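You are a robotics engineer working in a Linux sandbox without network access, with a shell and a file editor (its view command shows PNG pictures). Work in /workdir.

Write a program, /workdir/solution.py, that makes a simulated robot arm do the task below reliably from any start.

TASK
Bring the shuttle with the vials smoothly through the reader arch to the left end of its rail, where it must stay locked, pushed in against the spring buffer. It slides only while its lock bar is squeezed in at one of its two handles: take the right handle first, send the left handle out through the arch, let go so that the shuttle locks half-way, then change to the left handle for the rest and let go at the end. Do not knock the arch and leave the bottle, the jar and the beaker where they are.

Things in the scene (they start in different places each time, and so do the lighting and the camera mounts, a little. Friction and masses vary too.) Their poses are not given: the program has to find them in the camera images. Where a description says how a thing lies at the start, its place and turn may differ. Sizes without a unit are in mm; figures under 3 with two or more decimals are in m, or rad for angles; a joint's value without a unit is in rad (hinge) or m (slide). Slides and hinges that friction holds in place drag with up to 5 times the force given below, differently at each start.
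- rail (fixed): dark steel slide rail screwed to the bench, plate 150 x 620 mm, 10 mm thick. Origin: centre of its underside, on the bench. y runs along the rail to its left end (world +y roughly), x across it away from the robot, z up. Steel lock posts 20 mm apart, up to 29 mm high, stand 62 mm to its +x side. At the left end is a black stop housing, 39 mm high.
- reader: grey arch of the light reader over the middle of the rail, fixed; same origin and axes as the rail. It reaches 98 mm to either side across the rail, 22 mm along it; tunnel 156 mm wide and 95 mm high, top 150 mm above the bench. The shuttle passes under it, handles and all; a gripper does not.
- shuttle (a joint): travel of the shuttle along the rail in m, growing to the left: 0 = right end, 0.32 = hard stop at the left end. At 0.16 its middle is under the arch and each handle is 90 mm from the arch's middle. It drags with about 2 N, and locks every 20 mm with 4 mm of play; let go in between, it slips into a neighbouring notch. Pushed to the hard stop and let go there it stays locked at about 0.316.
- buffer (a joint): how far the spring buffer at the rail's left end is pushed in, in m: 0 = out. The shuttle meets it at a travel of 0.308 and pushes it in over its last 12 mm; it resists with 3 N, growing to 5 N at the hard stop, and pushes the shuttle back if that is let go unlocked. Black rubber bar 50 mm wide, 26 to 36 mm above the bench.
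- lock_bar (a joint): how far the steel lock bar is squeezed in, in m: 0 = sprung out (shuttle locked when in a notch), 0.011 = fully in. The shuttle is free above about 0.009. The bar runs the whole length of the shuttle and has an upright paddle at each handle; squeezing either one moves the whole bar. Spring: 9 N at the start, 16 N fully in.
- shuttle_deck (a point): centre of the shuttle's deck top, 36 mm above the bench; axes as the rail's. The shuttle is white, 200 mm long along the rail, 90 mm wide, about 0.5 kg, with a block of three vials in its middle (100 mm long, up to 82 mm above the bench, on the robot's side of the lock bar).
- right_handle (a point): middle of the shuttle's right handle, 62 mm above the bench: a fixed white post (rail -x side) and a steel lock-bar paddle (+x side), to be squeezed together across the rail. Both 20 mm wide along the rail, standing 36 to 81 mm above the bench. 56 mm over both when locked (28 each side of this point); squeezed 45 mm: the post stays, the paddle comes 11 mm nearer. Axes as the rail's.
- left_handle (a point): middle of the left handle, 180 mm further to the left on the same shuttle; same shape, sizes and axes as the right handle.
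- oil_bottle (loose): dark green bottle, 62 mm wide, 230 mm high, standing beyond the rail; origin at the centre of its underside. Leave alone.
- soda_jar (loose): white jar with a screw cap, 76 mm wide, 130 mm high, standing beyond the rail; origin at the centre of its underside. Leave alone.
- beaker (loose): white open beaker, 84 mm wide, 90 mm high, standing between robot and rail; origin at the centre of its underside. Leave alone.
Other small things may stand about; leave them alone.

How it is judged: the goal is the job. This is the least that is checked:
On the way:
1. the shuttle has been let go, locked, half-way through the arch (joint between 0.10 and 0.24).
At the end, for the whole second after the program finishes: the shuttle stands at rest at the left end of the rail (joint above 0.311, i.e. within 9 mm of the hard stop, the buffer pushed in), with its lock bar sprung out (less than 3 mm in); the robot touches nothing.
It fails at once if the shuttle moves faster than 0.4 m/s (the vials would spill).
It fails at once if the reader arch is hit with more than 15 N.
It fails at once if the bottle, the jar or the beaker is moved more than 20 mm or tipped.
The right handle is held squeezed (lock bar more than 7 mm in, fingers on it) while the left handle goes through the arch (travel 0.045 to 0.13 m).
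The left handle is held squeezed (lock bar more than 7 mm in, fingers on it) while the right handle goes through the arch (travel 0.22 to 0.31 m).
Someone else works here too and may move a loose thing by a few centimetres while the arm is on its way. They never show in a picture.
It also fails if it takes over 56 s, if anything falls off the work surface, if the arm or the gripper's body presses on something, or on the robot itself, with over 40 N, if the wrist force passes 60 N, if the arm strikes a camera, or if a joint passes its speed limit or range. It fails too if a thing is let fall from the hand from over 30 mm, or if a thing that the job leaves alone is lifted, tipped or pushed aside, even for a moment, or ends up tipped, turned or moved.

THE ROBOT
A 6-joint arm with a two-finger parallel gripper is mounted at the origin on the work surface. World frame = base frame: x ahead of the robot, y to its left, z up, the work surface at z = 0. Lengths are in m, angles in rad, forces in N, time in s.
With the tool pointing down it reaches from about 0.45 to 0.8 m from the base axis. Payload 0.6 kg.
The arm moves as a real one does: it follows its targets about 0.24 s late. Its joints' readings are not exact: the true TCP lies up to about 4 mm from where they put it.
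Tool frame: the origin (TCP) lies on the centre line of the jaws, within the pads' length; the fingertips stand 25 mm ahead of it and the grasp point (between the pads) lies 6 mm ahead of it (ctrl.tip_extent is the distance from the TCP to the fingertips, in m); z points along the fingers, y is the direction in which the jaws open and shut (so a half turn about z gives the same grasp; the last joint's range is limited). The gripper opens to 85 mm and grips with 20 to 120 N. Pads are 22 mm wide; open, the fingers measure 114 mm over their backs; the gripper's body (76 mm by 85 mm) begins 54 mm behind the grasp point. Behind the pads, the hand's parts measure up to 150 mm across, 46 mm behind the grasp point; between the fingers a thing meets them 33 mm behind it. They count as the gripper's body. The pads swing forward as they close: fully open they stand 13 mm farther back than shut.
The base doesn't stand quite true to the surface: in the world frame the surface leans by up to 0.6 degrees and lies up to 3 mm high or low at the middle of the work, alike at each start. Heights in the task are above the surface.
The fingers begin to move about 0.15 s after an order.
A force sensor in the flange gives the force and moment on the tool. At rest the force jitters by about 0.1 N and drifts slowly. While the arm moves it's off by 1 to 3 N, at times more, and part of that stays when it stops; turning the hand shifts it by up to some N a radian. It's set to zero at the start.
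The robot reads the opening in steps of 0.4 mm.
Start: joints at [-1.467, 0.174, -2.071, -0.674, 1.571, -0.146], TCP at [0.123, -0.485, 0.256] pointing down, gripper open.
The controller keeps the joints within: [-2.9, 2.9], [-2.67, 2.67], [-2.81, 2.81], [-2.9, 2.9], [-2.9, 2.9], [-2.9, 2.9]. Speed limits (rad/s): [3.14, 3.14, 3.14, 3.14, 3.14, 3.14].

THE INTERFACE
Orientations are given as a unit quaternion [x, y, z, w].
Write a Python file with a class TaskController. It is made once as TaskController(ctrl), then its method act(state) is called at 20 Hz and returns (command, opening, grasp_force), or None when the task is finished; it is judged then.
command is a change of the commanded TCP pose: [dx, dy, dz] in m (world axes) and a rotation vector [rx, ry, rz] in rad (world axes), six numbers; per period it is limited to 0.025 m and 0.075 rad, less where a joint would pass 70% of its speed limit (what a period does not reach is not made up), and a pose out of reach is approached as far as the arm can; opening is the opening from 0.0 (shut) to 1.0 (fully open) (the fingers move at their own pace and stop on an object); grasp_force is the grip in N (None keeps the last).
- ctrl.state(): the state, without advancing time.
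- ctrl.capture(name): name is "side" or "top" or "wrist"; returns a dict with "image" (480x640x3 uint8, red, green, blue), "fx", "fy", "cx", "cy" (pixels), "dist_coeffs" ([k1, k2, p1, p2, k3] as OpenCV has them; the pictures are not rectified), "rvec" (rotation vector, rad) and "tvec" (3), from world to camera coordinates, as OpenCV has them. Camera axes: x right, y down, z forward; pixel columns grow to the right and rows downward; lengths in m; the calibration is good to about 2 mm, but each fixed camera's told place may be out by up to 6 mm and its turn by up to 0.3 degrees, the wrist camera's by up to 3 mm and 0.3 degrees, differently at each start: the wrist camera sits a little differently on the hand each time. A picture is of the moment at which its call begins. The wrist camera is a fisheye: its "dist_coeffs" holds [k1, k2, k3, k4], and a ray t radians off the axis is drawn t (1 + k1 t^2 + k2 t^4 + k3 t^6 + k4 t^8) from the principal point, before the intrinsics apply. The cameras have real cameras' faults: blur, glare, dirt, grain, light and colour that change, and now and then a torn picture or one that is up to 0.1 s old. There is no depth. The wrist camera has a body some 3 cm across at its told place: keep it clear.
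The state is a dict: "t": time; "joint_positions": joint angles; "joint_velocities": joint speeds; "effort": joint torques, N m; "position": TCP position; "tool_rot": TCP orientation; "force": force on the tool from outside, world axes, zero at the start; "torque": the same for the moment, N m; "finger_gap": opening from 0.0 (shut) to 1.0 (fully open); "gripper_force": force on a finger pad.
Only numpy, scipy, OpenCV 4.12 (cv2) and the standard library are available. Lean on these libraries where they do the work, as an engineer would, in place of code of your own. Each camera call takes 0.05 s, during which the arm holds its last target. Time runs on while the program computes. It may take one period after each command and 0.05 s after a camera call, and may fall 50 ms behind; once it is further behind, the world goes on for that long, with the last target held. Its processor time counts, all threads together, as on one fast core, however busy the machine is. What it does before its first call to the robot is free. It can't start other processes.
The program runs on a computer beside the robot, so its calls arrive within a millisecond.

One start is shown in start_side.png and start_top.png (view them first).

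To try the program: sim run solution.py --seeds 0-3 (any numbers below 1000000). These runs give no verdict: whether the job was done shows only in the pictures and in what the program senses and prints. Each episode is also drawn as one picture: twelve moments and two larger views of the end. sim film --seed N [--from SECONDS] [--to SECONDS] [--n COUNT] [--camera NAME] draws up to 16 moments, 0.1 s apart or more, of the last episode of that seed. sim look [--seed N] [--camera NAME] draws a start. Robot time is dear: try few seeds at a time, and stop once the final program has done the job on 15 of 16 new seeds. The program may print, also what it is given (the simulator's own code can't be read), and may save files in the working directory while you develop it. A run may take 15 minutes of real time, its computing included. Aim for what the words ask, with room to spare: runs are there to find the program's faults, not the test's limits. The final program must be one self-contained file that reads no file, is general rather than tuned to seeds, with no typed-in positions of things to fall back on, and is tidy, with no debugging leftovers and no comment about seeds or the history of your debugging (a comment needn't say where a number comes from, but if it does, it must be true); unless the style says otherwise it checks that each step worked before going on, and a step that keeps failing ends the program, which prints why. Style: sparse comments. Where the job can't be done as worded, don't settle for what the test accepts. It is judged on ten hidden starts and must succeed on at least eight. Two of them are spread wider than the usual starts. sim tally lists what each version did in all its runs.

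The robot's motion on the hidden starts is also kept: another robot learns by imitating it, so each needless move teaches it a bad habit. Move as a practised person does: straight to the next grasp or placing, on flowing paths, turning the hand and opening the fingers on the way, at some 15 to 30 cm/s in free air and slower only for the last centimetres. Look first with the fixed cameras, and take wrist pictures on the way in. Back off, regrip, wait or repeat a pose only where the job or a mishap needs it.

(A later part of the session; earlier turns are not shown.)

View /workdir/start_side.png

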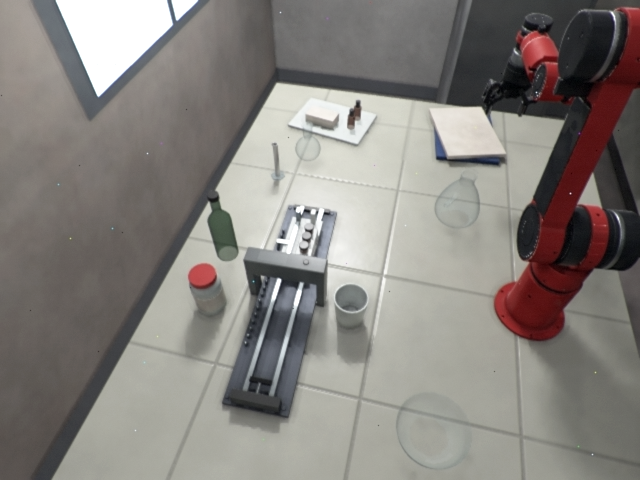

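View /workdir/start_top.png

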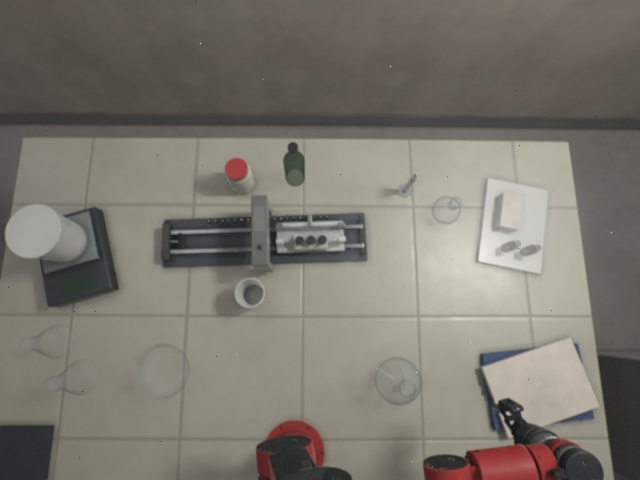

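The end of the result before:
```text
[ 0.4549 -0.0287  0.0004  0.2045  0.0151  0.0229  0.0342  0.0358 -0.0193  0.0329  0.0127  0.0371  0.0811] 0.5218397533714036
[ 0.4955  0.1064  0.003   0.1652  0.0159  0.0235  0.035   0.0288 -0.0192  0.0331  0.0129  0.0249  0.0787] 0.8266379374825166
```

```bash
cd /workdir; cat > solution.py <<'E'
"""Slide the vial shuttle through the reader arch to the left end of its rail, changing handles half-way."""
import cv2
import numpy as np
from scipy.interpolate import BPoly
from scipy.optimize import least_squares
from scipy.spatial.transform import Rotation

PERIOD = 0.05
START_TARGET = np.array([0.123, -0.485, 0.256])
UP = np.array([0.0, 0.0, 1.0])
HAND_DOWN = Rotation.from_matrix([[0, -1, 0], [-1, 0, 0], [0, 0, -1]])
FULL_GAP = 0.085
SQUEEZED_GAP = 0.045
GRIP = 40.0

RIGHT, LEFT = -0.09, 0.09
MID_TRAVEL, END_TRAVEL = 0.16, 0.32
HALF_WAY_NOTCH = 0.158
GRASP_X, GRASP_Z = -0.0055, 0.076
STRAIGHT_IN = 0.045


class Failure(Exception):
    pass


class Rail:
    """Pose of the rail and travel of the shuttle: q = (x, y, z, yaw, travel)."""

    def __init__(self, q):
        self.q = np.array(q, float)
        self.origin, self.yaw, self.travel = self.q[:3], self.q[3], self.q[4]
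        self.turn = Rotation.from_rotvec(UP * self.yaw)
        self.axes = self.turn.as_matrix()

    def moved(self, step):
        return Rail(self.q + np.r_[self.axes @ step[:3], step[3:]])

    def with_travel(self, travel):
        return Rail(np.r_[self.q[:4], travel])

    def local(self, points, on_shuttle):
        return points + np.multiply.outer(on_shuttle, [0.0, self.travel - MID_TRAVEL, 0.0])

    def world(self, points, on_shuttle):
        return self.local(points, on_shuttle) @ self.axes.T + self.origin

    def grasp(self, handle):
        return self.world(np.array([GRASP_X, handle, GRASP_Z]), 1.0)


def project(shot, points):
    matrix = np.array([[shot["fx"], 0, shot["cx"]], [0, shot["fy"], shot["cy"]], [0, 0, 1]])
    rvec, tvec, dist = (np.array(shot[key], float) for key in ("rvec", "tvec", "dist_coeffs"))
    lens = cv2.fisheye if len(dist) == 4 else cv2
    points = np.ascontiguousarray(points, float).reshape(-1, 1, 3)
    return lens.projectPoints(points, rvec, tvec, matrix, dist)[0].reshape(-1, 2)


def log_grey(shot):
    grey = cv2.cvtColor(shot["image"], cv2.COLOR_RGB2GRAY).astype(np.float32)
    return cv2.GaussianBlur(np.log(grey + 30), (0, 0), 1.0)


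def sample(image, pixels):
    return cv2.remap(image, pixels.astype(np.float32), None, cv2.INTER_LINEAR, borderMode=cv2.BORDER_REPLICATE)


class PlateFinder:
    """Searches a bird's-eye view of the bench for the rail's dark outline."""
    CELL = 0.007

    def __init__(self):
        x, y = np.meshgrid(np.arange(0.1, 1.0, self.CELL), np.arange(-0.7, 0.7, self.CELL), indexing="ij")
        self.grid = np.stack([x, y, np.full_like(x, 0.01)], -1)
        u, v = np.mgrid[-42:43, -50:51] * self.CELL
        self.kernels = []
        for yaw in np.radians(np.arange(-40, 41, 2)):
            across, along = u * np.cos(yaw) + v * np.sin(yaw), v * np.cos(yaw) - u * np.sin(yaw)
            outside = np.maximum(abs(across) - 0.075, abs(along) - 0.31)
            band = (abs(outside) < 0.02) & (abs(along) > 0.05)
            bright, dark = band & (outside > 0), band & (outside <= 0)
            self.kernels.append((yaw, (bright / bright.sum() - dark / dark.sum()).astype(np.float32)))

    def find(self, shot):
        knots = project(shot, self.grid).reshape(*self.grid.shape[:2], 2)
        view = sample(log_grey(shot), knots)
        peaks = []
        for yaw, kernel in self.kernels:
            _, score, _, (col, row) = cv2.minMaxLoc(cv2.filter2D(view, -1, kernel))
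            peaks.append((score, *self.grid[row, col, :2], yaw))
        _, x, y, yaw = max(peaks)
        return Rail([x, y, 0.0, yaw, 0.03])


def model_edges(eye, travel):
    """Rows of (point, direction, on shuttle); seen from above, each edge has its dark side on the left."""
    rows = []

    def line(a, b, z, count, on_shuttle):
        points = np.linspace([*a, z], [*b, z], count)
        heading = (points[-1] - points[0]) / np.linalg.norm(points[-1] - points[0])
        rows.append(np.c_[points, np.tile([*heading, on_shuttle], (count, 1))])

    for side in (-1, 1):
        # A side face turned towards the camera puts the outline at its lower edge.
        line((side * 0.075, -side * 0.3), (side * 0.075, side * 0.3), 0.01 * (side * eye[0] < 0.075), 80, 0)
        line((side * 0.07, side * 0.31), (-side * 0.07, side * 0.31), 0.01 * (side * eye[1] < 0.31), 24, 0)
        line((side * 0.035, side * 0.26), (side * 0.035, -side * 0.26), 0.028, 40, 0)
        line((side * 0.0235, -side * 0.26), (side * 0.0235, side * 0.26), 0.028, 40, 0)
        line((side * 0.045, side * 0.097), (side * 0.045, -side * 0.097), 0.036, 30, 1)
        end_z = 0.036 if side * (eye[1] - travel + MID_TRAVEL) < 0.1 else 0.027
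        line((-side * 0.043, side * 0.1), (side * 0.043, side * 0.1), end_z, 30, 1)
    angles = np.linspace(0, 2 * np.pi, 16, endpoint=False)
    for cap_y in (-0.033, 0.0, 0.033):
        rows.append([[-0.019 + 0.0127 * np.cos(a), cap_y + 0.0127 * np.sin(a), 0.081, -np.sin(a), np.cos(a), 0, 1]
                     for a in angles])
    return np.vstack(rows)


# Boxes that can hide an edge: low corner, high corner, on shuttle.
SCREENS = [((-0.1, -0.025, 0.095), (0.1, 0.025, 0.153), 0),
           ((-0.1, -0.025, 0.0), (-0.078, 0.025, 0.1), 0), ((0.078, -0.025, 0.0), (0.1, 0.025, 0.1), 0),
           ((-0.047, -0.104, 0.03), (0.047, 0.104, 0.034), 1), ((-0.04, -0.052, 0.04), (0.002, 0.052, 0.078), 1)]
SCREENS += [((x - 0.009, y - 0.012, 0.04), (x + 0.009, y + 0.012, 0.083), 1)
            for x in (-0.021, 0.022) for y in (RIGHT, LEFT)]


def unhidden(rail, eye, edges):
    points = rail.local(edges[:, :3], edges[:, 6])
    rays = eye - points + 1e-9
    clear = np.ones(len(edges), bool)
    for low, high, on_shuttle in SCREENS:
        hits = (rail.local(np.array([low, high]), np.full(2, on_shuttle))[:, None] - points) / rays
        enter, leave = hits.min(0).max(1), hits.max(0).min(1)
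        deck_itself = (edges[:, 6] == 1) & (high[2] < 0.036)
        clear &= (enter > leave) | (leave < 0) | (enter > 1) | deck_itself
    return clear


class View:
    """One picture, in which the model's edges are looked for."""

    def __init__(self, shot):
        self.shot = shot
        self.eye = -Rotation.from_rotvec(shot["rvec"]).inv().apply(shot["tvec"])
        grey = log_grey(shot)
        self.gradient = cv2.merge([cv2.Sobel(grey, cv2.CV_32F, 1 - k, k, scale=1 / 8) for k in (0, 1)])

    def edges(self, rail):
        """Pixels and normals of the visible edge points, and their motion per unit step of the pose."""
        eye = rail.axes.T @ (self.eye - rail.origin)
        edges = model_edges(eye, rail.travel)
        edges = edges[unhidden(rail, eye, edges)]
        points, riding = edges[:, :3], edges[:, 6]
        sets = [rail.world(points, riding), rail.world(points + 1e-4 * edges[:, 3:6], riding)]
        sets += [rail.moved(step).world(points, riding) for step in 1e-4 * np.eye(5)]
        pixels, *nudged = project(self.shot, np.array(sets)).reshape(7, -1, 2)
        tangent, *motion = (np.array(nudged) - pixels) / 1e-4
        normal = tangent[:, ::-1] * [-1, 1] / np.linalg.norm(tangent, axis=1, keepdims=True)
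        col, row = pixels.T
        keep = (abs(col - 320) < 312) & (abs(row - 240) < 232)
        if len(self.shot["dist_coeffs"]) == 4:
            keep &= (row < 295) | ((abs(col - 268) < 100) & (row < 385))  # clear of the open fingers
        return pixels[keep], normal[keep], np.stack(motion, -1)[keep], riding[keep]

    def strength(self, pixels, normal):
        return np.einsum("ijk,ik->ij", sample(self.gradient, pixels), normal)


def fit_rail(views, guess, spread):
    """Fits the model's edges to the views, `spread` being the guess's uncertainty. None if it does not match."""
    rail, spread = guess, np.array(spread)
    for axis in (0, 1, 4):
        shifts = np.linspace(-2.5, 2.5, 51) * spread[axis]
        score = np.zeros(len(shifts))
        for view in views:
            pixels, normal, motion, riding = view.edges(rail)
            if len(pixels) < 60:
                return None
            moved = pixels[:, None] + motion[:, None, :, axis] * shifts[:, None]
            counted = riding == 0 if axis == 1 else slice(None)
            score += view.strength(moved, normal).clip(-0.08, 0.08)[counted].sum(0)
        rail = rail.moved(np.eye(5)[axis] * shifts[score.argmax()])

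    for reach in (5.0, 2.5):
        offsets = np.arange(-reach, reach + 0.1, 0.25)
        slopes, misses, strong, on_shuttle = [], [], [], []
        for view in views:
            pixels, normal, motion, riding = view.edges(rail)
            if len(pixels) < 60:
                return None
            profile = view.strength(pixels[:, None] + normal[:, None] * offsets[:, None], normal)
            slopes.append(np.einsum("ik,ikj->ij", normal, motion))
            misses.append(offsets[profile.argmax(1)])
            strong.append(profile.max(1) > 0.02)
            on_shuttle.append(riding == 1)
        slopes, misses, strong, on_shuttle = map(np.concatenate, (slopes, misses, strong, on_shuttle))
        drift = rail.q - guess.q
        drift[:3] = rail.axes.T @ drift[:3]
        lhs = np.vstack([slopes[strong] * spread, np.eye(5)])
        rhs = np.r_[misses[strong], -drift / spread]
        step = least_squares(lambda x: lhs @ x - rhs, np.zeros(5), lambda x: lhs.copy(), loss="cauchy",
                             ftol=1e-3).x * spread
        rail = rail.moved(step)

    matched = strong & (abs(slopes @ step - misses) < 1.25)
    along = on_shuttle & (abs(slopes[:, 4]) > abs(slopes[:, 0]))
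    rail.quality = (matched.mean(), (matched & along).sum(), along.sum())
    if matched.mean() < 0.45 or (matched & along).sum() < max(8, 0.35 * along.sum()):
        return None
    return rail


def consensus(fixes, handle):
    """Mean of the latest fixes that agree; a late or torn picture stands out from the rest."""
    fixes = fixes[-6:]
    if len(fixes) < 3:
        return None
    points = np.array([fix.grasp(handle) for fix in fixes])
    agree = np.linalg.norm(points - np.median(points, 0), axis=1) < 0.003
    if agree.sum() < 3:
        return None
    return Rail(np.array([fix.q for fix in fixes])[agree].mean(0))


class Path:
    """Bezier pieces laid end to end, addressed by arc length."""

    def __init__(self, *pieces):
        u = np.linspace(0, 1, 80)
        self.points = np.vstack([BPoly(np.array(piece)[:, None], [0, 1])(u) for piece in pieces])
        self.arc = np.r_[0, np.linalg.norm(np.diff(self.points, axis=0), axis=1).cumsum()]
        self.length = self.arc[-1]

    def at(self, arc):
        return np.array([np.interp(arc, self.arc, column) for column in self.points.T])


class Pace:
    """Progress along a path with limited speed, acceleration and braking."""

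    def __init__(self, top_speed, acceleration, braking):
        self.top_speed, self.acceleration, self.braking = top_speed, acceleration, braking
        self.done = self.speed = 0.0

    def advance(self, dt, goal, end_speed=0.0):
        allowed = np.sqrt(end_speed ** 2 + 2 * self.braking * max(goal - self.done - self.speed * dt / 2, 1e-4))
        self.speed = min(self.top_speed, self.speed + self.acceleration * dt, allowed)
        self.done = min(self.done + self.speed * dt, max(goal, self.done))


class TaskController:
    def __init__(self, ctrl):
        self.finder = PlateFinder()
        self.ctrl = ctrl
        self.opening = 1.0
        self.script = self.job()

    def act(self, state):
        self.state = state
        try:
            return next(self.script, None)
        except Failure as failure:
            print(f"Stopped at {state['t']:.1f} s: {failure}")
            return None

    @property
    def now(self):
        return self.ctrl.state()["t"]

    @property
    def gap(self):
        return self.state["finger_gap"] * FULL_GAP

    @property
    def load(self):
        """Force on the hand in the rail's axes."""
        return self.track.T @ (self.state["force"] - self.force_zero)

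    def elapsed(self):
        return np.clip(self.now - self.sent_at, PERIOD, 2 * PERIOD)

    def send(self, position, rotation=None):
        move = position - self.target
        move *= min(1.0, 0.0245 / (np.linalg.norm(move) + 1e-12))
        turn = np.zeros(3) if rotation is None else (rotation * self.rotation.inv()).as_rotvec()
        turn *= min(1.0, 0.06 / (np.linalg.norm(turn) + 1e-12))
        self.target = self.target + move
        self.rotation = Rotation.from_rotvec(turn) * self.rotation
        self.sent_at = self.now
        return np.r_[move, turn], self.opening, GRIP

    def job(self):
        jaws = Rotation.from_quat(self.state["tool_rot"]).apply([0, 1, 0])
        self.target = START_TARGET.copy()
        self.rotation = Rotation.from_rotvec(UP * np.arctan2(-jaws[1], -jaws[0])) * HAND_DOWN
        self.force_zero = np.zeros(3)
        self.survey()
        self.sent_at = self.now

        yield from self.take(RIGHT, self.path_from_start(), (0.01, 0.01, 0.006, 0.02, 0.004))
        yield from self.slide_half_way()
        yield from self.let_go()
        yield from self.take(LEFT, self.path_over_arch(), (0.004, 1e-4, 0.004, 0.01, 0.008))
        for _ in range(2):
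            yield from self.slide_home()
            yield from self.let_go()
            yield from self.withdraw()
            if self.rail.travel > 0.312:
                print(f"Done: the shuttle stands at {self.rail.travel:.3f} m.")
                return
        raise Failure("the shuttle does not stay at the left end")

    def survey(self):
        for _ in range(4):
            views = [View(self.ctrl.capture(name)) for name in ("top", "side")]
            self.rail = fit_rail(views, self.finder.find(views[0].shot), (0.004, 0.004, 0.004, 0.02, 0.018))
            if self.rail:
                self.track = self.rail.axes
                return
        raise Failure("the fixed cameras do not find the rail and the shuttle")

    def path_from_start(self):
        goal = self.rail.grasp(RIGHT)
        entry = goal + STRAIGHT_IN * UP
        lead = self.target + 0.5 * (goal - self.target) * [1, 1, 0]
        return Path([self.target, lead, goal + 0.18 * UP, entry], [entry, goal])

    def path_over_arch(self):
        goal = self.rail.grasp(LEFT)
        leave, entry = self.target + STRAIGHT_IN * UP, goal + STRAIGHT_IN * UP
        return Path([self.target, leave], [leave, leave + 0.115 * UP, entry + 0.115 * UP, entry], [entry, goal])

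    def look(self, spread):
        return fit_rail([View(self.ctrl.capture("wrist"))], self.rail, spread)

    def take(self, handle, path, spread):
        yield from self.approach(handle, path, spread)
        yield from self.squeeze()

    def approach(self, handle, path, spread):
        """Follows the path to a handle, steering its end by wrist pictures taken on the way."""
        pace = Pace(0.27, 0.7, 0.2)
        first_rotation, planned = self.rotation, path.at(path.length)
        fixes, seen, correction = [], None, np.zeros(3)
        pictures, last_picture = 0, -1.0
        while pace.done < path.length or np.linalg.norm(self.state["position"] - self.target) > 0.003:
            offset = self.state["position"] - planned
            in_view = np.linalg.norm(offset[:2]) < (0.13 if handle == RIGHT else 0.05)
            if in_view and (offset[2] > 0.04 or not seen) and self.now - last_picture > 0.14:
                pictures, last_picture = pictures + 1, self.now
                fix = self.look(spread)
                fixes += [fix] if fix else []
                seen = consensus(fixes, handle) or seen
                if not seen and pictures > 25:
                    raise Failure("the wrist camera does not find the handle")
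            dt = self.elapsed()
            pace.advance(dt, path.length if seen else path.length - STRAIGHT_IN)
            best = seen or self.rail
            correction += (best.grasp(handle) - planned - correction) * min(1.0, dt / 0.15)
            share = np.sin(np.pi / 2 * min(1.0, pace.done / (0.7 * path.length))) ** 2
            turn = (best.turn * HAND_DOWN * first_rotation.inv()).as_rotvec()
            yield self.send(path.at(pace.done) + correction, Rotation.from_rotvec(share * turn) * first_rotation)
        self.rail = seen

    def comply(self):
        """A small step across the rail and up or down that eases the load on the handle."""
        load = self.load
        excess = load - load.clip(-2.0, 2.0)
        return self.track @ (excess * [1.0e-5, 0.0, 0.5e-5]).clip(-4e-4, 4e-4)

    def squeeze(self):
        self.force_zero = self.state["force"].copy()
        for k in range(40):
            self.opening = max(0.4, self.opening - (0.08 if self.opening > 0.72 else 0.02))
            yield self.send(self.target + self.comply())
        self.held_at = self.state["position"].copy()

    def travel(self):
        return self.rail.travel + self.track[:, 1] @ (self.state["position"] - self.held_at)

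    def slide_half_way(self):
        pace, distance = Pace(0.14, 0.25, 0.2), HALF_WAY_NOTCH - self.rail.travel
        while pace.done < distance:
            before = pace.done
            pace.advance(PERIOD, distance)
            yield self.send(self.target + self.track[:, 1] * (pace.done - before) + self.comply())
        for k in range(12):
            yield self.send(self.target + self.comply())
        self.rail = self.rail.with_travel(self.travel())

    def slide_home(self):
        pace, distance = Pace(0.14, 0.25, 0.2), END_TRAVEL - 0.008 - self.rail.travel
        while pace.done < distance:
            before = pace.done
            pace.advance(PERIOD, distance, 0.01)
            yield self.send(self.target + self.track[:, 1] * (pace.done - before) + self.comply())
        for k in range(50):
            yield self.send(self.target + self.track[:, 1] * 0.0005 + self.comply())
            if self.load[1] < -20:
                break
        for k in range(12):
            yield self.send(self.target + self.comply())
        self.rail = self.rail.with_travel(self.travel())

    def let_go(self):
        self.opening = 1.0
        while self.gap < 0.075:
            yield self.send(self.target)

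    def withdraw(self):
        pace, start = Pace(0.2, 0.7, 0.5), self.target
        while pace.done < 0.07:
            pace.advance(PERIOD, 0.07)
            yield self.send(start + pace.done * UP)
        for k in range(6):
            yield self.send(self.target)
        self.rail = self.look((0.004, 1e-4, 0.004, 0.01, 0.008))
E
cat > devtail.py <<'E'

import pickle as _pk, os as _os, time as _tm
_Base=TaskController
class _Ctrl:
    def __init__(s,c,o): s.c=c;s.o=o
    def state(s): return s.c.state()
    def capture(s,n):
        st=s.c.state();p=s.c.capture(n);q=dict(p);q['st']=st;q['name']=n;s.o.pics.append(q);return p
_fit=fit_rail
_fits=[]
def fit_rail(v,g,sp):
    t=_tm.process_time();r=_fit(v,g,sp)
    _fits.append((g.q,sp,None if r is None else r.q,getattr(r,'quality',None),_tm.process_time()-t));return r
class TaskController(_Base):
    def __init__(s,c):
        s.pics=[];s.log=[];_fits.clear();super().__init__(_Ctrl(c,s))
    def act(s,st):
        r=super().act(st)
        g=s.script;ph='end'
        while g is not None and hasattr(g,'gi_code'): ph=g.gi_code.co_name;g=g.gi_yieldfrom
        s.log.append(dict(st,ph=ph,target=getattr(s,'target',None),opening=s.opening,load=s.load if hasattr(s,'track') else np.zeros(3),track=getattr(s,'track',None),rail=s.rail.q if getattr(s,'rail',None) else None))
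        if r is None:
            f=f'd/r_{int(_tm.time())%100000}_{_os.getpid()}.pkl';_pk.dump((s.log,s.pics,_fits),open(f,'wb'));print(f)
        return r
E
cat > t.py <<'E'
from solution import *
import pickle,glob,time
np.set_printoptions(precision=4,suppress=True,linewidth=200)
F=PlateFinder()
for f in sorted(glob.glob('d/p0_*')):
    d=pickle.load(open(f,'rb'));t=time.process_time()
    g=F.find(d['top']);t1=time.process_time();sp=(0.004, 0.004, 0.004, 0.02, 0.018)
    for v in (['top','side'],['top'],['side']):
        r=fit_rail([View(d[n]) for n in v],g,sp);print(v,g.q,r and (r.q,r.quality),t1-t,time.process_time()-t1)
for f in sorted(glob.glob('d/p1_*')):
    log,pics,rail=pickle.load(open(f,'rb'))
    g=fit_rail([View(p) for p in pics[:2]],F.find(pics[0]),sp);print(g.q,g.grasp(RIGHT))
    for p in pics[2:6]:
        t=time.process_time();r=fit_rail([View(p)],g,(0.01, 0.01, 0.006, 0.02, 0.004));print(r and (r.q,r.grasp(RIGHT),r.quality),time.process_time()-t)
E
python3 t.py
```

```text
['top', 'side'] [ 0.464  -0.028   0.      0.2094  0.03  ] (array([ 0.4658, -0.0297, -0.0093,  0.21  ,  0.0162]), (np.float64(0.8578811369509044), np.int64(92), np.int64(109))) 0.6819273620000001 0.1049708779999996
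['top'] [ 0.464  -0.028   0.      0.2094  0.03  ] (array([ 0.4628, -0.0283,  0.0056,  0.2091,  0.0167]), (np.float64(0.9903381642512077), np.int64(60), np.int64(62))) 0.6819273620000001 0.15959457899999974
['side'] [ 0.464  -0.028   0.      0.2094  0.03  ] (array([ 0.4672, -0.029 , -0.0078,  0.2138,  0.0166]), (np.float64(0.9361111111111111), np.int64(30), np.int64(47))) 0.6819273620000001 0.2089861289999999
['top', 'side'] [ 0.534  -0.049   0.     -0.2094  0.03  ] (array([ 0.5371, -0.0427,  0.0002, -0.2018, -0.0001]), (np.float64(0.9216710182767625), np.int64(85), np.int64(101))) 0.6765832430000001 0.10654791699999988
['top'] [ 0.534  -0.049   0.     -0.2094  0.03  ] (array([ 0.5366, -0.0427,  0.008 , -0.2019,  0.0006]), (np.float64(0.9950980392156863), np.int64(55), np.int64(56))) 0.6765832430000001 0.1602065979999998
['side'] [ 0.534  -0.049   0.     -0.2094  0.03  ] (array([ 0.5358, -0.0411,  0.0031, -0.2027,  0.003 ]), (np.float64(0.8595505617977528), np.int64(29), np.int64(44))) 0.6765832430000001 0.21584280099999997
['top', 'side'] [0.492  0.112  0.     0.1745 0.03  ] (array([ 0.4926,  0.1038, -0.0005,  0.1688,  0.0273]), (np.float64(0.8440721649484536), np.int64(76), np.int64(105))) 0.6635212849999998 0.1015363460000005
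['top'] [0.492  0.112  0.     0.1745 0.03  ] (array([0.4877, 0.1163, 0.0089, 0.1711, 0.0153]), (np.float64(0.9901719901719902), np.int64(58), np.int64(58))) 0.6635212849999998 0.15805663300000017
['side'] [0.492  0.112  0.     0.1745 0.03  ] (array([0.4935, 0.1042, 0.0011, 0.169 , 0.0218]), (np.float64(0.9159891598915989), np.int64(35), np.int64(47))) 0.6635212849999998 0.20869158
['top', 'side'] [ 0.548  -0.119   0.     -0.6981  0.03  ] (array([ 0.5442, -0.1258, -0.0131, -0.7376,  0.0431]), (np.float64(0.7351778656126482), np.int64(51), np.int64(81))) 0.8157117039999999 0.11160367300000029
['top'] [ 0.548  -0.119   0.     -0.6981  0.03  ] (array([ 0.547 , -0.1192,  0.0097, -0.741 ,  0.0397]), (np.float64(0.9567430025445293), np.int64(43), np.int64(43))) 0.8157117039999999 0.17371403200000035
['side'] [ 0.548  -0.119   0.     -0.6981  0.03  ] (array([ 0.5404, -0.124 , -0.0089, -0.7358,  0.042 ]), (np.float64(0.8392370572207084), np.int64(32), np.int64(37))) 0.8157117039999999 0.23137760000000007
[ 0.4658 -0.0298 -0.0093  0.21    0.0162] [ 0.5091 -0.2595  0.0667]
(array([ 0.4526, -0.0289,  0.0007,  0.2113,  0.0155]), array([ 0.4964, -0.2594,  0.0767]), (np.float64(0.825), np.int64(17), np.int64(39))) 0.05117991799999988
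(array([ 0.4533, -0.0291,  0.0005,  0.2111,  0.0153]), array([ 0.4971, -0.2598,  0.0765]), (np.float64(0.9090909090909091), np.int64(28), np.int64(33))) 0.04838559099999973
(array([ 0.4534, -0.0292, -0.    ,  0.2122,  0.0154]), array([ 0.4974, -0.2596,  0.076 ]), (np.float64(0.9902912621359223), np.int64(30), np.int64(30))) 0.04820275299999999
None 0.05076401999999991
[ 0.4926  0.1037 -0.0005  0.1689  0.0274] [ 0.5246 -0.1167  0.0755]
(array([0.4918, 0.1064, 0.0034, 0.1789, 0.0149]), array([ 0.5282, -0.126 ,  0.0794]), (np.float64(0.8187134502923976), np.int64(20), np.int64(39))) 0.04541006400000036
(array([0.4926, 0.1056, 0.003 , 0.1779, 0.0157]), array([ 0.5286, -0.126 ,  0.079 ]), (np.float64(0.8486842105263158), np.int64(24), np.int64(37))) 0.049648978000000454
(array([0.4928, 0.1057, 0.0022, 0.1771, 0.0186]), array([ 0.5282, -0.1231,  0.0782]), (np.float64(0.9145299145299145), np.int64(25), np.int64(30))) 0.042504774999999384
(array([0.4955, 0.0954, 0.003 , 0.1786, 0.0265]), array([ 0.5298, -0.1255,  0.079 ]), (np.float64(0.9070796460176991), np.int64(37), np.int64(46))) 0.054226024000000095
```

```bash
cd /workdir; for s in 0 4 5 6 7 8 9 10 11; do sim look --seed $s --camera top; done > l.txt; python3 -c "
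import cv2,numpy as np
I=[cv2.imread(l.split()[-1])[80:] for l in open('l.txt')]
cv2.imwrite('m.png',np.vstack([np.hstack(I[i:i+3]) for i in (0,3,6)]))
"
```

View /workdir/m.png

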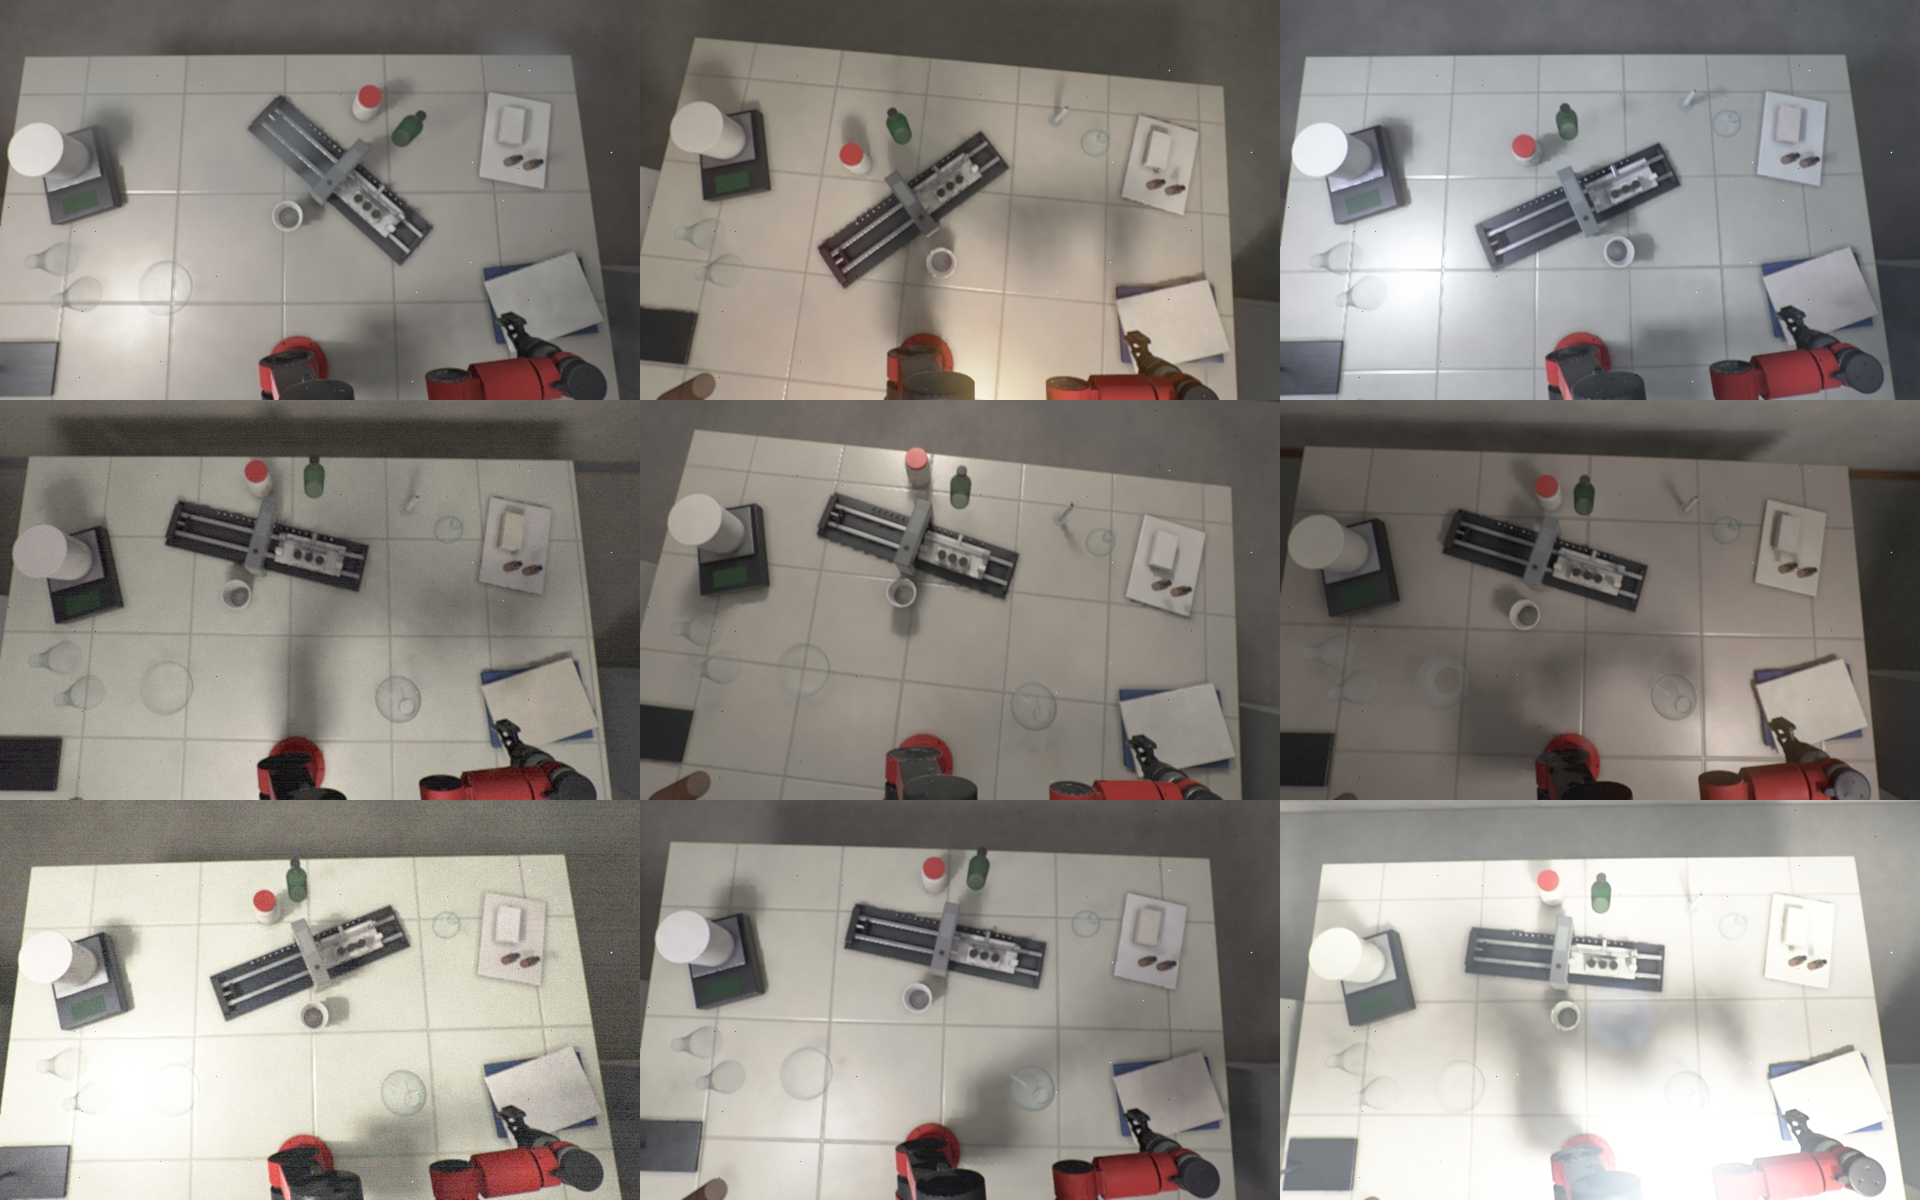

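```bash
cd /workdir; python3 - <<'E'
s=open('solution.py').read()
a=s.index('class PlateFinder');b=s.index('def model_edges')
s=s[:a]+'''class PlateFinder:
    """Searches a bird's-eye view of the bench for the rail's dark outline."""
    CELL, SHAPE, CORNER = 0.006, (180, 240), (0.0, -0.72)

    def __init__(self):
        u, v = np.meshgrid(*(np.fft.fftfreq(n, 1 / n) * self.CELL for n in self.SHAPE), indexing="ij")
        self.spectra = []
        for yaw in np.radians(np.arange(-76, 77, 2)):
            across, along = u * np.cos(yaw) + v * np.sin(yaw), v * np.cos(yaw) - u * np.sin(yaw)
            outside = np.maximum(abs(across) - 0.075, abs(along) - 0.31)
            band = (abs(outside) < 0.02) & (abs(along) > 0.05)
            bright, dark = band & (outside > 0), band & (outside <= 0)
            self.spectra.append((yaw, cv2.dft((bright / bright.sum() - dark / dark.sum()).astype(np.float32))))

    def find(self, shot):
        rows, cols = self.SHAPE
        knots = np.mgrid[2:rows:5, 2:cols:5].transpose(1, 2, 0) * self.CELL + self.CORNER
        pixels = project(shot, np.insert(knots, 2, 0.01, axis=2)).reshape(knots.shape)
        spectrum = cv2.dft(sample(log_grey(shot), cv2.resize(pixels, (cols, rows))))
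        peaks = []
        for yaw, kernel in self.spectra:
            response = cv2.idft(cv2.mulSpectrums(spectrum, kernel, 0, conjB=True))
            _, score, _, (col, row) = cv2.minMaxLoc(response)
            peaks.append((score, row, col, yaw))
        _, row, col, yaw = max(peaks)
        return Rail([*(np.array([row, col]) * self.CELL + self.CORNER), 0.0, yaw, 0.03])


'''+s[b:]
a=s.index('class View');b=s.index('def consensus')
s=s[:a]+'''def drawn_edges(shot, rail):
    """Pixels and normals of the visible edge points, and their motion per unit step of the pose."""
    eye = rail.axes.T @ (-Rotation.from_rotvec(shot["rvec"]).inv().apply(shot["tvec"]) - rail.origin)
    edges = model_edges(eye, rail.travel)
    col, row = project(shot, rail.world(edges[:, :3], edges[:, 6])).T
    keep = (abs(col - 320) < 312) & (abs(row - 240) < 232) & unhidden(rail, eye, edges)
    if len(shot["dist_coeffs"]) == 4:
        keep &= (row < 295) | ((abs(col - 268) < 100) & (row < 385))  # clear of the open fingers
    if keep.sum() < 60:
        return None
    points, heading, riding = edges[keep, :3], edges[keep, 3:6], edges[keep, 6]
    sets = [rail.world(points, riding), rail.world(points + 1e-4 * heading, riding)]
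    sets += [rail.moved(step).world(points, riding) for step in 1e-4 * np.eye(5)]
    pixels, *nudged = project(shot, np.array(sets)).reshape(7, -1, 2)
    tangent, *motion = (np.array(nudged) - pixels) / 1e-4
    normal = tangent[:, ::-1] * [-1, 1] / np.linalg.norm(tangent, axis=1, keepdims=True)
    return pixels, normal, np.stack(motion, -1), riding == 1


def fit_rail(shot, guess, spread):
    """Fits the model's edges to a picture, `spread` being the guess's uncertainty. None if it does not match."""
    drawn = drawn_edges(shot, guess)
    if drawn is None:
        return None
    pixels, normal, motion, riding = drawn
    motion = motion * spread
    slopes = np.einsum("ik,ikj->ij", normal, motion)
    grey = log_grey(shot)
    gradient = cv2.merge([cv2.Sobel(grey, cv2.CV_32F, 1 - k, k, scale=1 / 8) for k in (0, 1)])
    step = np.zeros(5)

    def contrast(direction, shifts):
        probes = (pixels + motion @ step)[:, None] + direction[:, None] * shifts[:, None]
        return np.einsum("ijk,ik->ij", sample(gradient, probes), normal)

    shifts = np.linspace(-2.5, 2.5, 51)
    for axis, counted in ((0, slice(None)), (1, ~riding), (4, riding)):
        score = contrast(motion[:, :, axis], shifts).clip(-0.08, 0.08)[counted].sum(0)
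        step[axis] = shifts[score.argmax()]

    for reach in (5.0, 2.5):
        offsets = np.arange(-reach, reach + 0.1, 0.25)
        profile = contrast(normal, offsets)
        found, strong = slopes @ step + offsets[profile.argmax(1)], profile.max(1) > 0.02
        lhs, rhs = np.vstack([slopes[strong], np.eye(5)]), np.r_[found[strong], np.zeros(5)]
        step = least_squares(lambda x: lhs @ x - rhs, step, lambda x: lhs.copy(), loss="cauchy", ftol=1e-3).x

    matched = strong & (abs(slopes @ step - found) < 1.5)
    crosswise = riding & (abs(slopes[:, 4]) / spread[4] > abs(slopes[:, 0]) / spread[0])
    fit_rail.quality = (round(matched.mean(), 2), int(matched[crosswise].sum()), int(crosswise.sum()))
    if matched.mean() < 0.45 or matched[crosswise].sum() < max(8, 0.3 * crosswise.sum()):
        return None
    return guess.moved(step * spread)


'''+s[b:]
a=s.index('    def survey');b=s.index('    def path_from_start')
s=s[:a]+'''    def survey(self):
        for _ in range(4):
            top, side = self.ctrl.capture("top"), self.ctrl.capture("side")
            self.rail = fit_rail(top, self.finder.find(top), (0.004, 0.004, 0.0005, 0.02, 0.018))
            if self.rail:
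                second = fit_rail(side, self.rail, (0.008, 0.008, 0.0005, 0.01, 0.002)) or self.rail
                self.rail = Rail((self.rail.q + second.q) / 2).with_travel(self.rail.travel)
                self.track = self.rail.axes
                return
        raise Failure("the fixed cameras do not find the rail and the shuttle")

'''+s[b:]
s=s.replace('fit_rail([View(self.ctrl.capture("wrist"))], self.rail, spread)','fit_rail(self.ctrl.capture("wrist"), self.rail, spread)')
open('solution.py','w').write(s)
E
sed -i "s/getattr(r,'quality',None)/getattr(fit_rail,'quality',None)/" devtail.py
cat > t.py <<'E'
from solution import *
import pickle,glob,time
np.set_printoptions(precision=4,suppress=True,linewidth=200)
F=PlateFinder()
for f in sorted(glob.glob('d/p0_*')):
    d=pickle.load(open(f,'rb'));t=time.process_time()
    g=F.find(d['top']);t1=time.process_time();sp=(0.004, 0.004, 0.0005, 0.02, 0.018)
    r=fit_rail(d['top'],g,sp);print(g.q,r.q,fit_rail.quality,t1-t,time.process_time()-t1)
    r=fit_rail(d['side'],r,(0.008, 0.008, 0.0005, 0.01, 0.002));print(r.q,fit_rail.quality)
for f in sorted(glob.glob('d/p1_*')):
    log,pics,rail=pickle.load(open(f,'rb'))
    g=fit_rail(pics[0],F.find(pics[0]),sp);print(g.q,g.grasp(RIGHT))
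    for p in pics[2:6]:
        t=time.process_time();r=fit_rail(p,g,(0.01, 0.01, 0.006, 0.02, 0.004));print(r and (r.q,r.grasp(RIGHT)),fit_rail.quality,time.process_time()-t)
E
python3 t.py
```

```text
[ 0.462  -0.03    0.      0.2094  0.03  ] [ 0.4629 -0.0283  0.0047  0.2092  0.0162] (np.float64(0.98), 45, 46) 0.06721167100000014 0.03706397199999989
[ 0.4672 -0.029  -0.0077  0.2137  0.0164] (np.float64(0.96), 32, 47)
[ 0.54   -0.042   0.     -0.2094  0.03  ] [ 0.5367 -0.0427  0.0077 -0.2016  0.0003] (np.float64(0.98), 55, 56) 0.04098627300000013 0.02817067399999984
[ 0.5347 -0.0389  0.0074 -0.203   0.0051] (np.float64(0.9), 29, 44)
[0.492  0.114  0.     0.1745 0.03  ] [0.4877 0.1163 0.0088 0.1711 0.0153] (np.float64(1.0), 58, 58) 0.0457909110000001 0.03015000499999987
[0.493  0.1064 0.0084 0.1686 0.025 ] (np.float64(0.93), 36, 47)
[ 0.552 -0.12   0.    -0.733  0.03 ] [ 0.5471 -0.1192  0.0094 -0.741   0.0396] (np.float64(0.96), 42, 54) 0.04880099100000024 0.03194821499999989
[ 0.5405 -0.1239 -0.0087 -0.7365  0.0421] (np.float64(0.87), 34, 38)
[ 0.4629 -0.0283  0.0047  0.2092  0.0162] [ 0.5061 -0.2581  0.0807]
(array([ 0.4527, -0.0289,  0.0006,  0.2114,  0.0155]), array([ 0.4965, -0.2593,  0.0766])) (np.float64(0.83), 17, 39) 0.030653760999999946
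(array([ 0.4535, -0.0291,  0.0003,  0.2108,  0.0153]), array([ 0.4972, -0.2597,  0.0763])) (np.float64(0.92), 28, 33) 0.02950343600000016
(array([ 0.4534, -0.0292, -0.0002,  0.2126,  0.0155]), array([ 0.4975, -0.2596,  0.0758])) (np.float64(1.0), 30, 30) 0.028685802000000038
(array([ 0.4539, -0.0292,  0.0007,  0.2109,  0.0155]), array([ 0.4976, -0.2596,  0.0767])) (np.float64(0.88), 36, 47) 0.03229493999999988
[0.4877 0.1163 0.0088 0.1711 0.0153] [ 0.5223 -0.116   0.0848]
(array([0.4918, 0.1065, 0.0033, 0.1784, 0.0149]), array([ 0.5281, -0.1258,  0.0793])) (np.float64(0.8), 20, 39) 0.022817923999999934
(array([0.4925, 0.1059, 0.0028, 0.1777, 0.0156]), array([ 0.5286, -0.1258,  0.0788])) (np.float64(0.88), 24, 33) 0.021898935999999924
(array([0.4929, 0.106 , 0.0021, 0.177 , 0.0158]), array([ 0.5287, -0.1256,  0.0781])) (np.float64(0.9), 22, 30) 0.02474645200000003
(array([0.4933, 0.1076, 0.0028, 0.1783, 0.0144]), array([ 0.5297, -0.1252,  0.0788])) (np.float64(0.94), 41, 47) 0.029161465000000053
```

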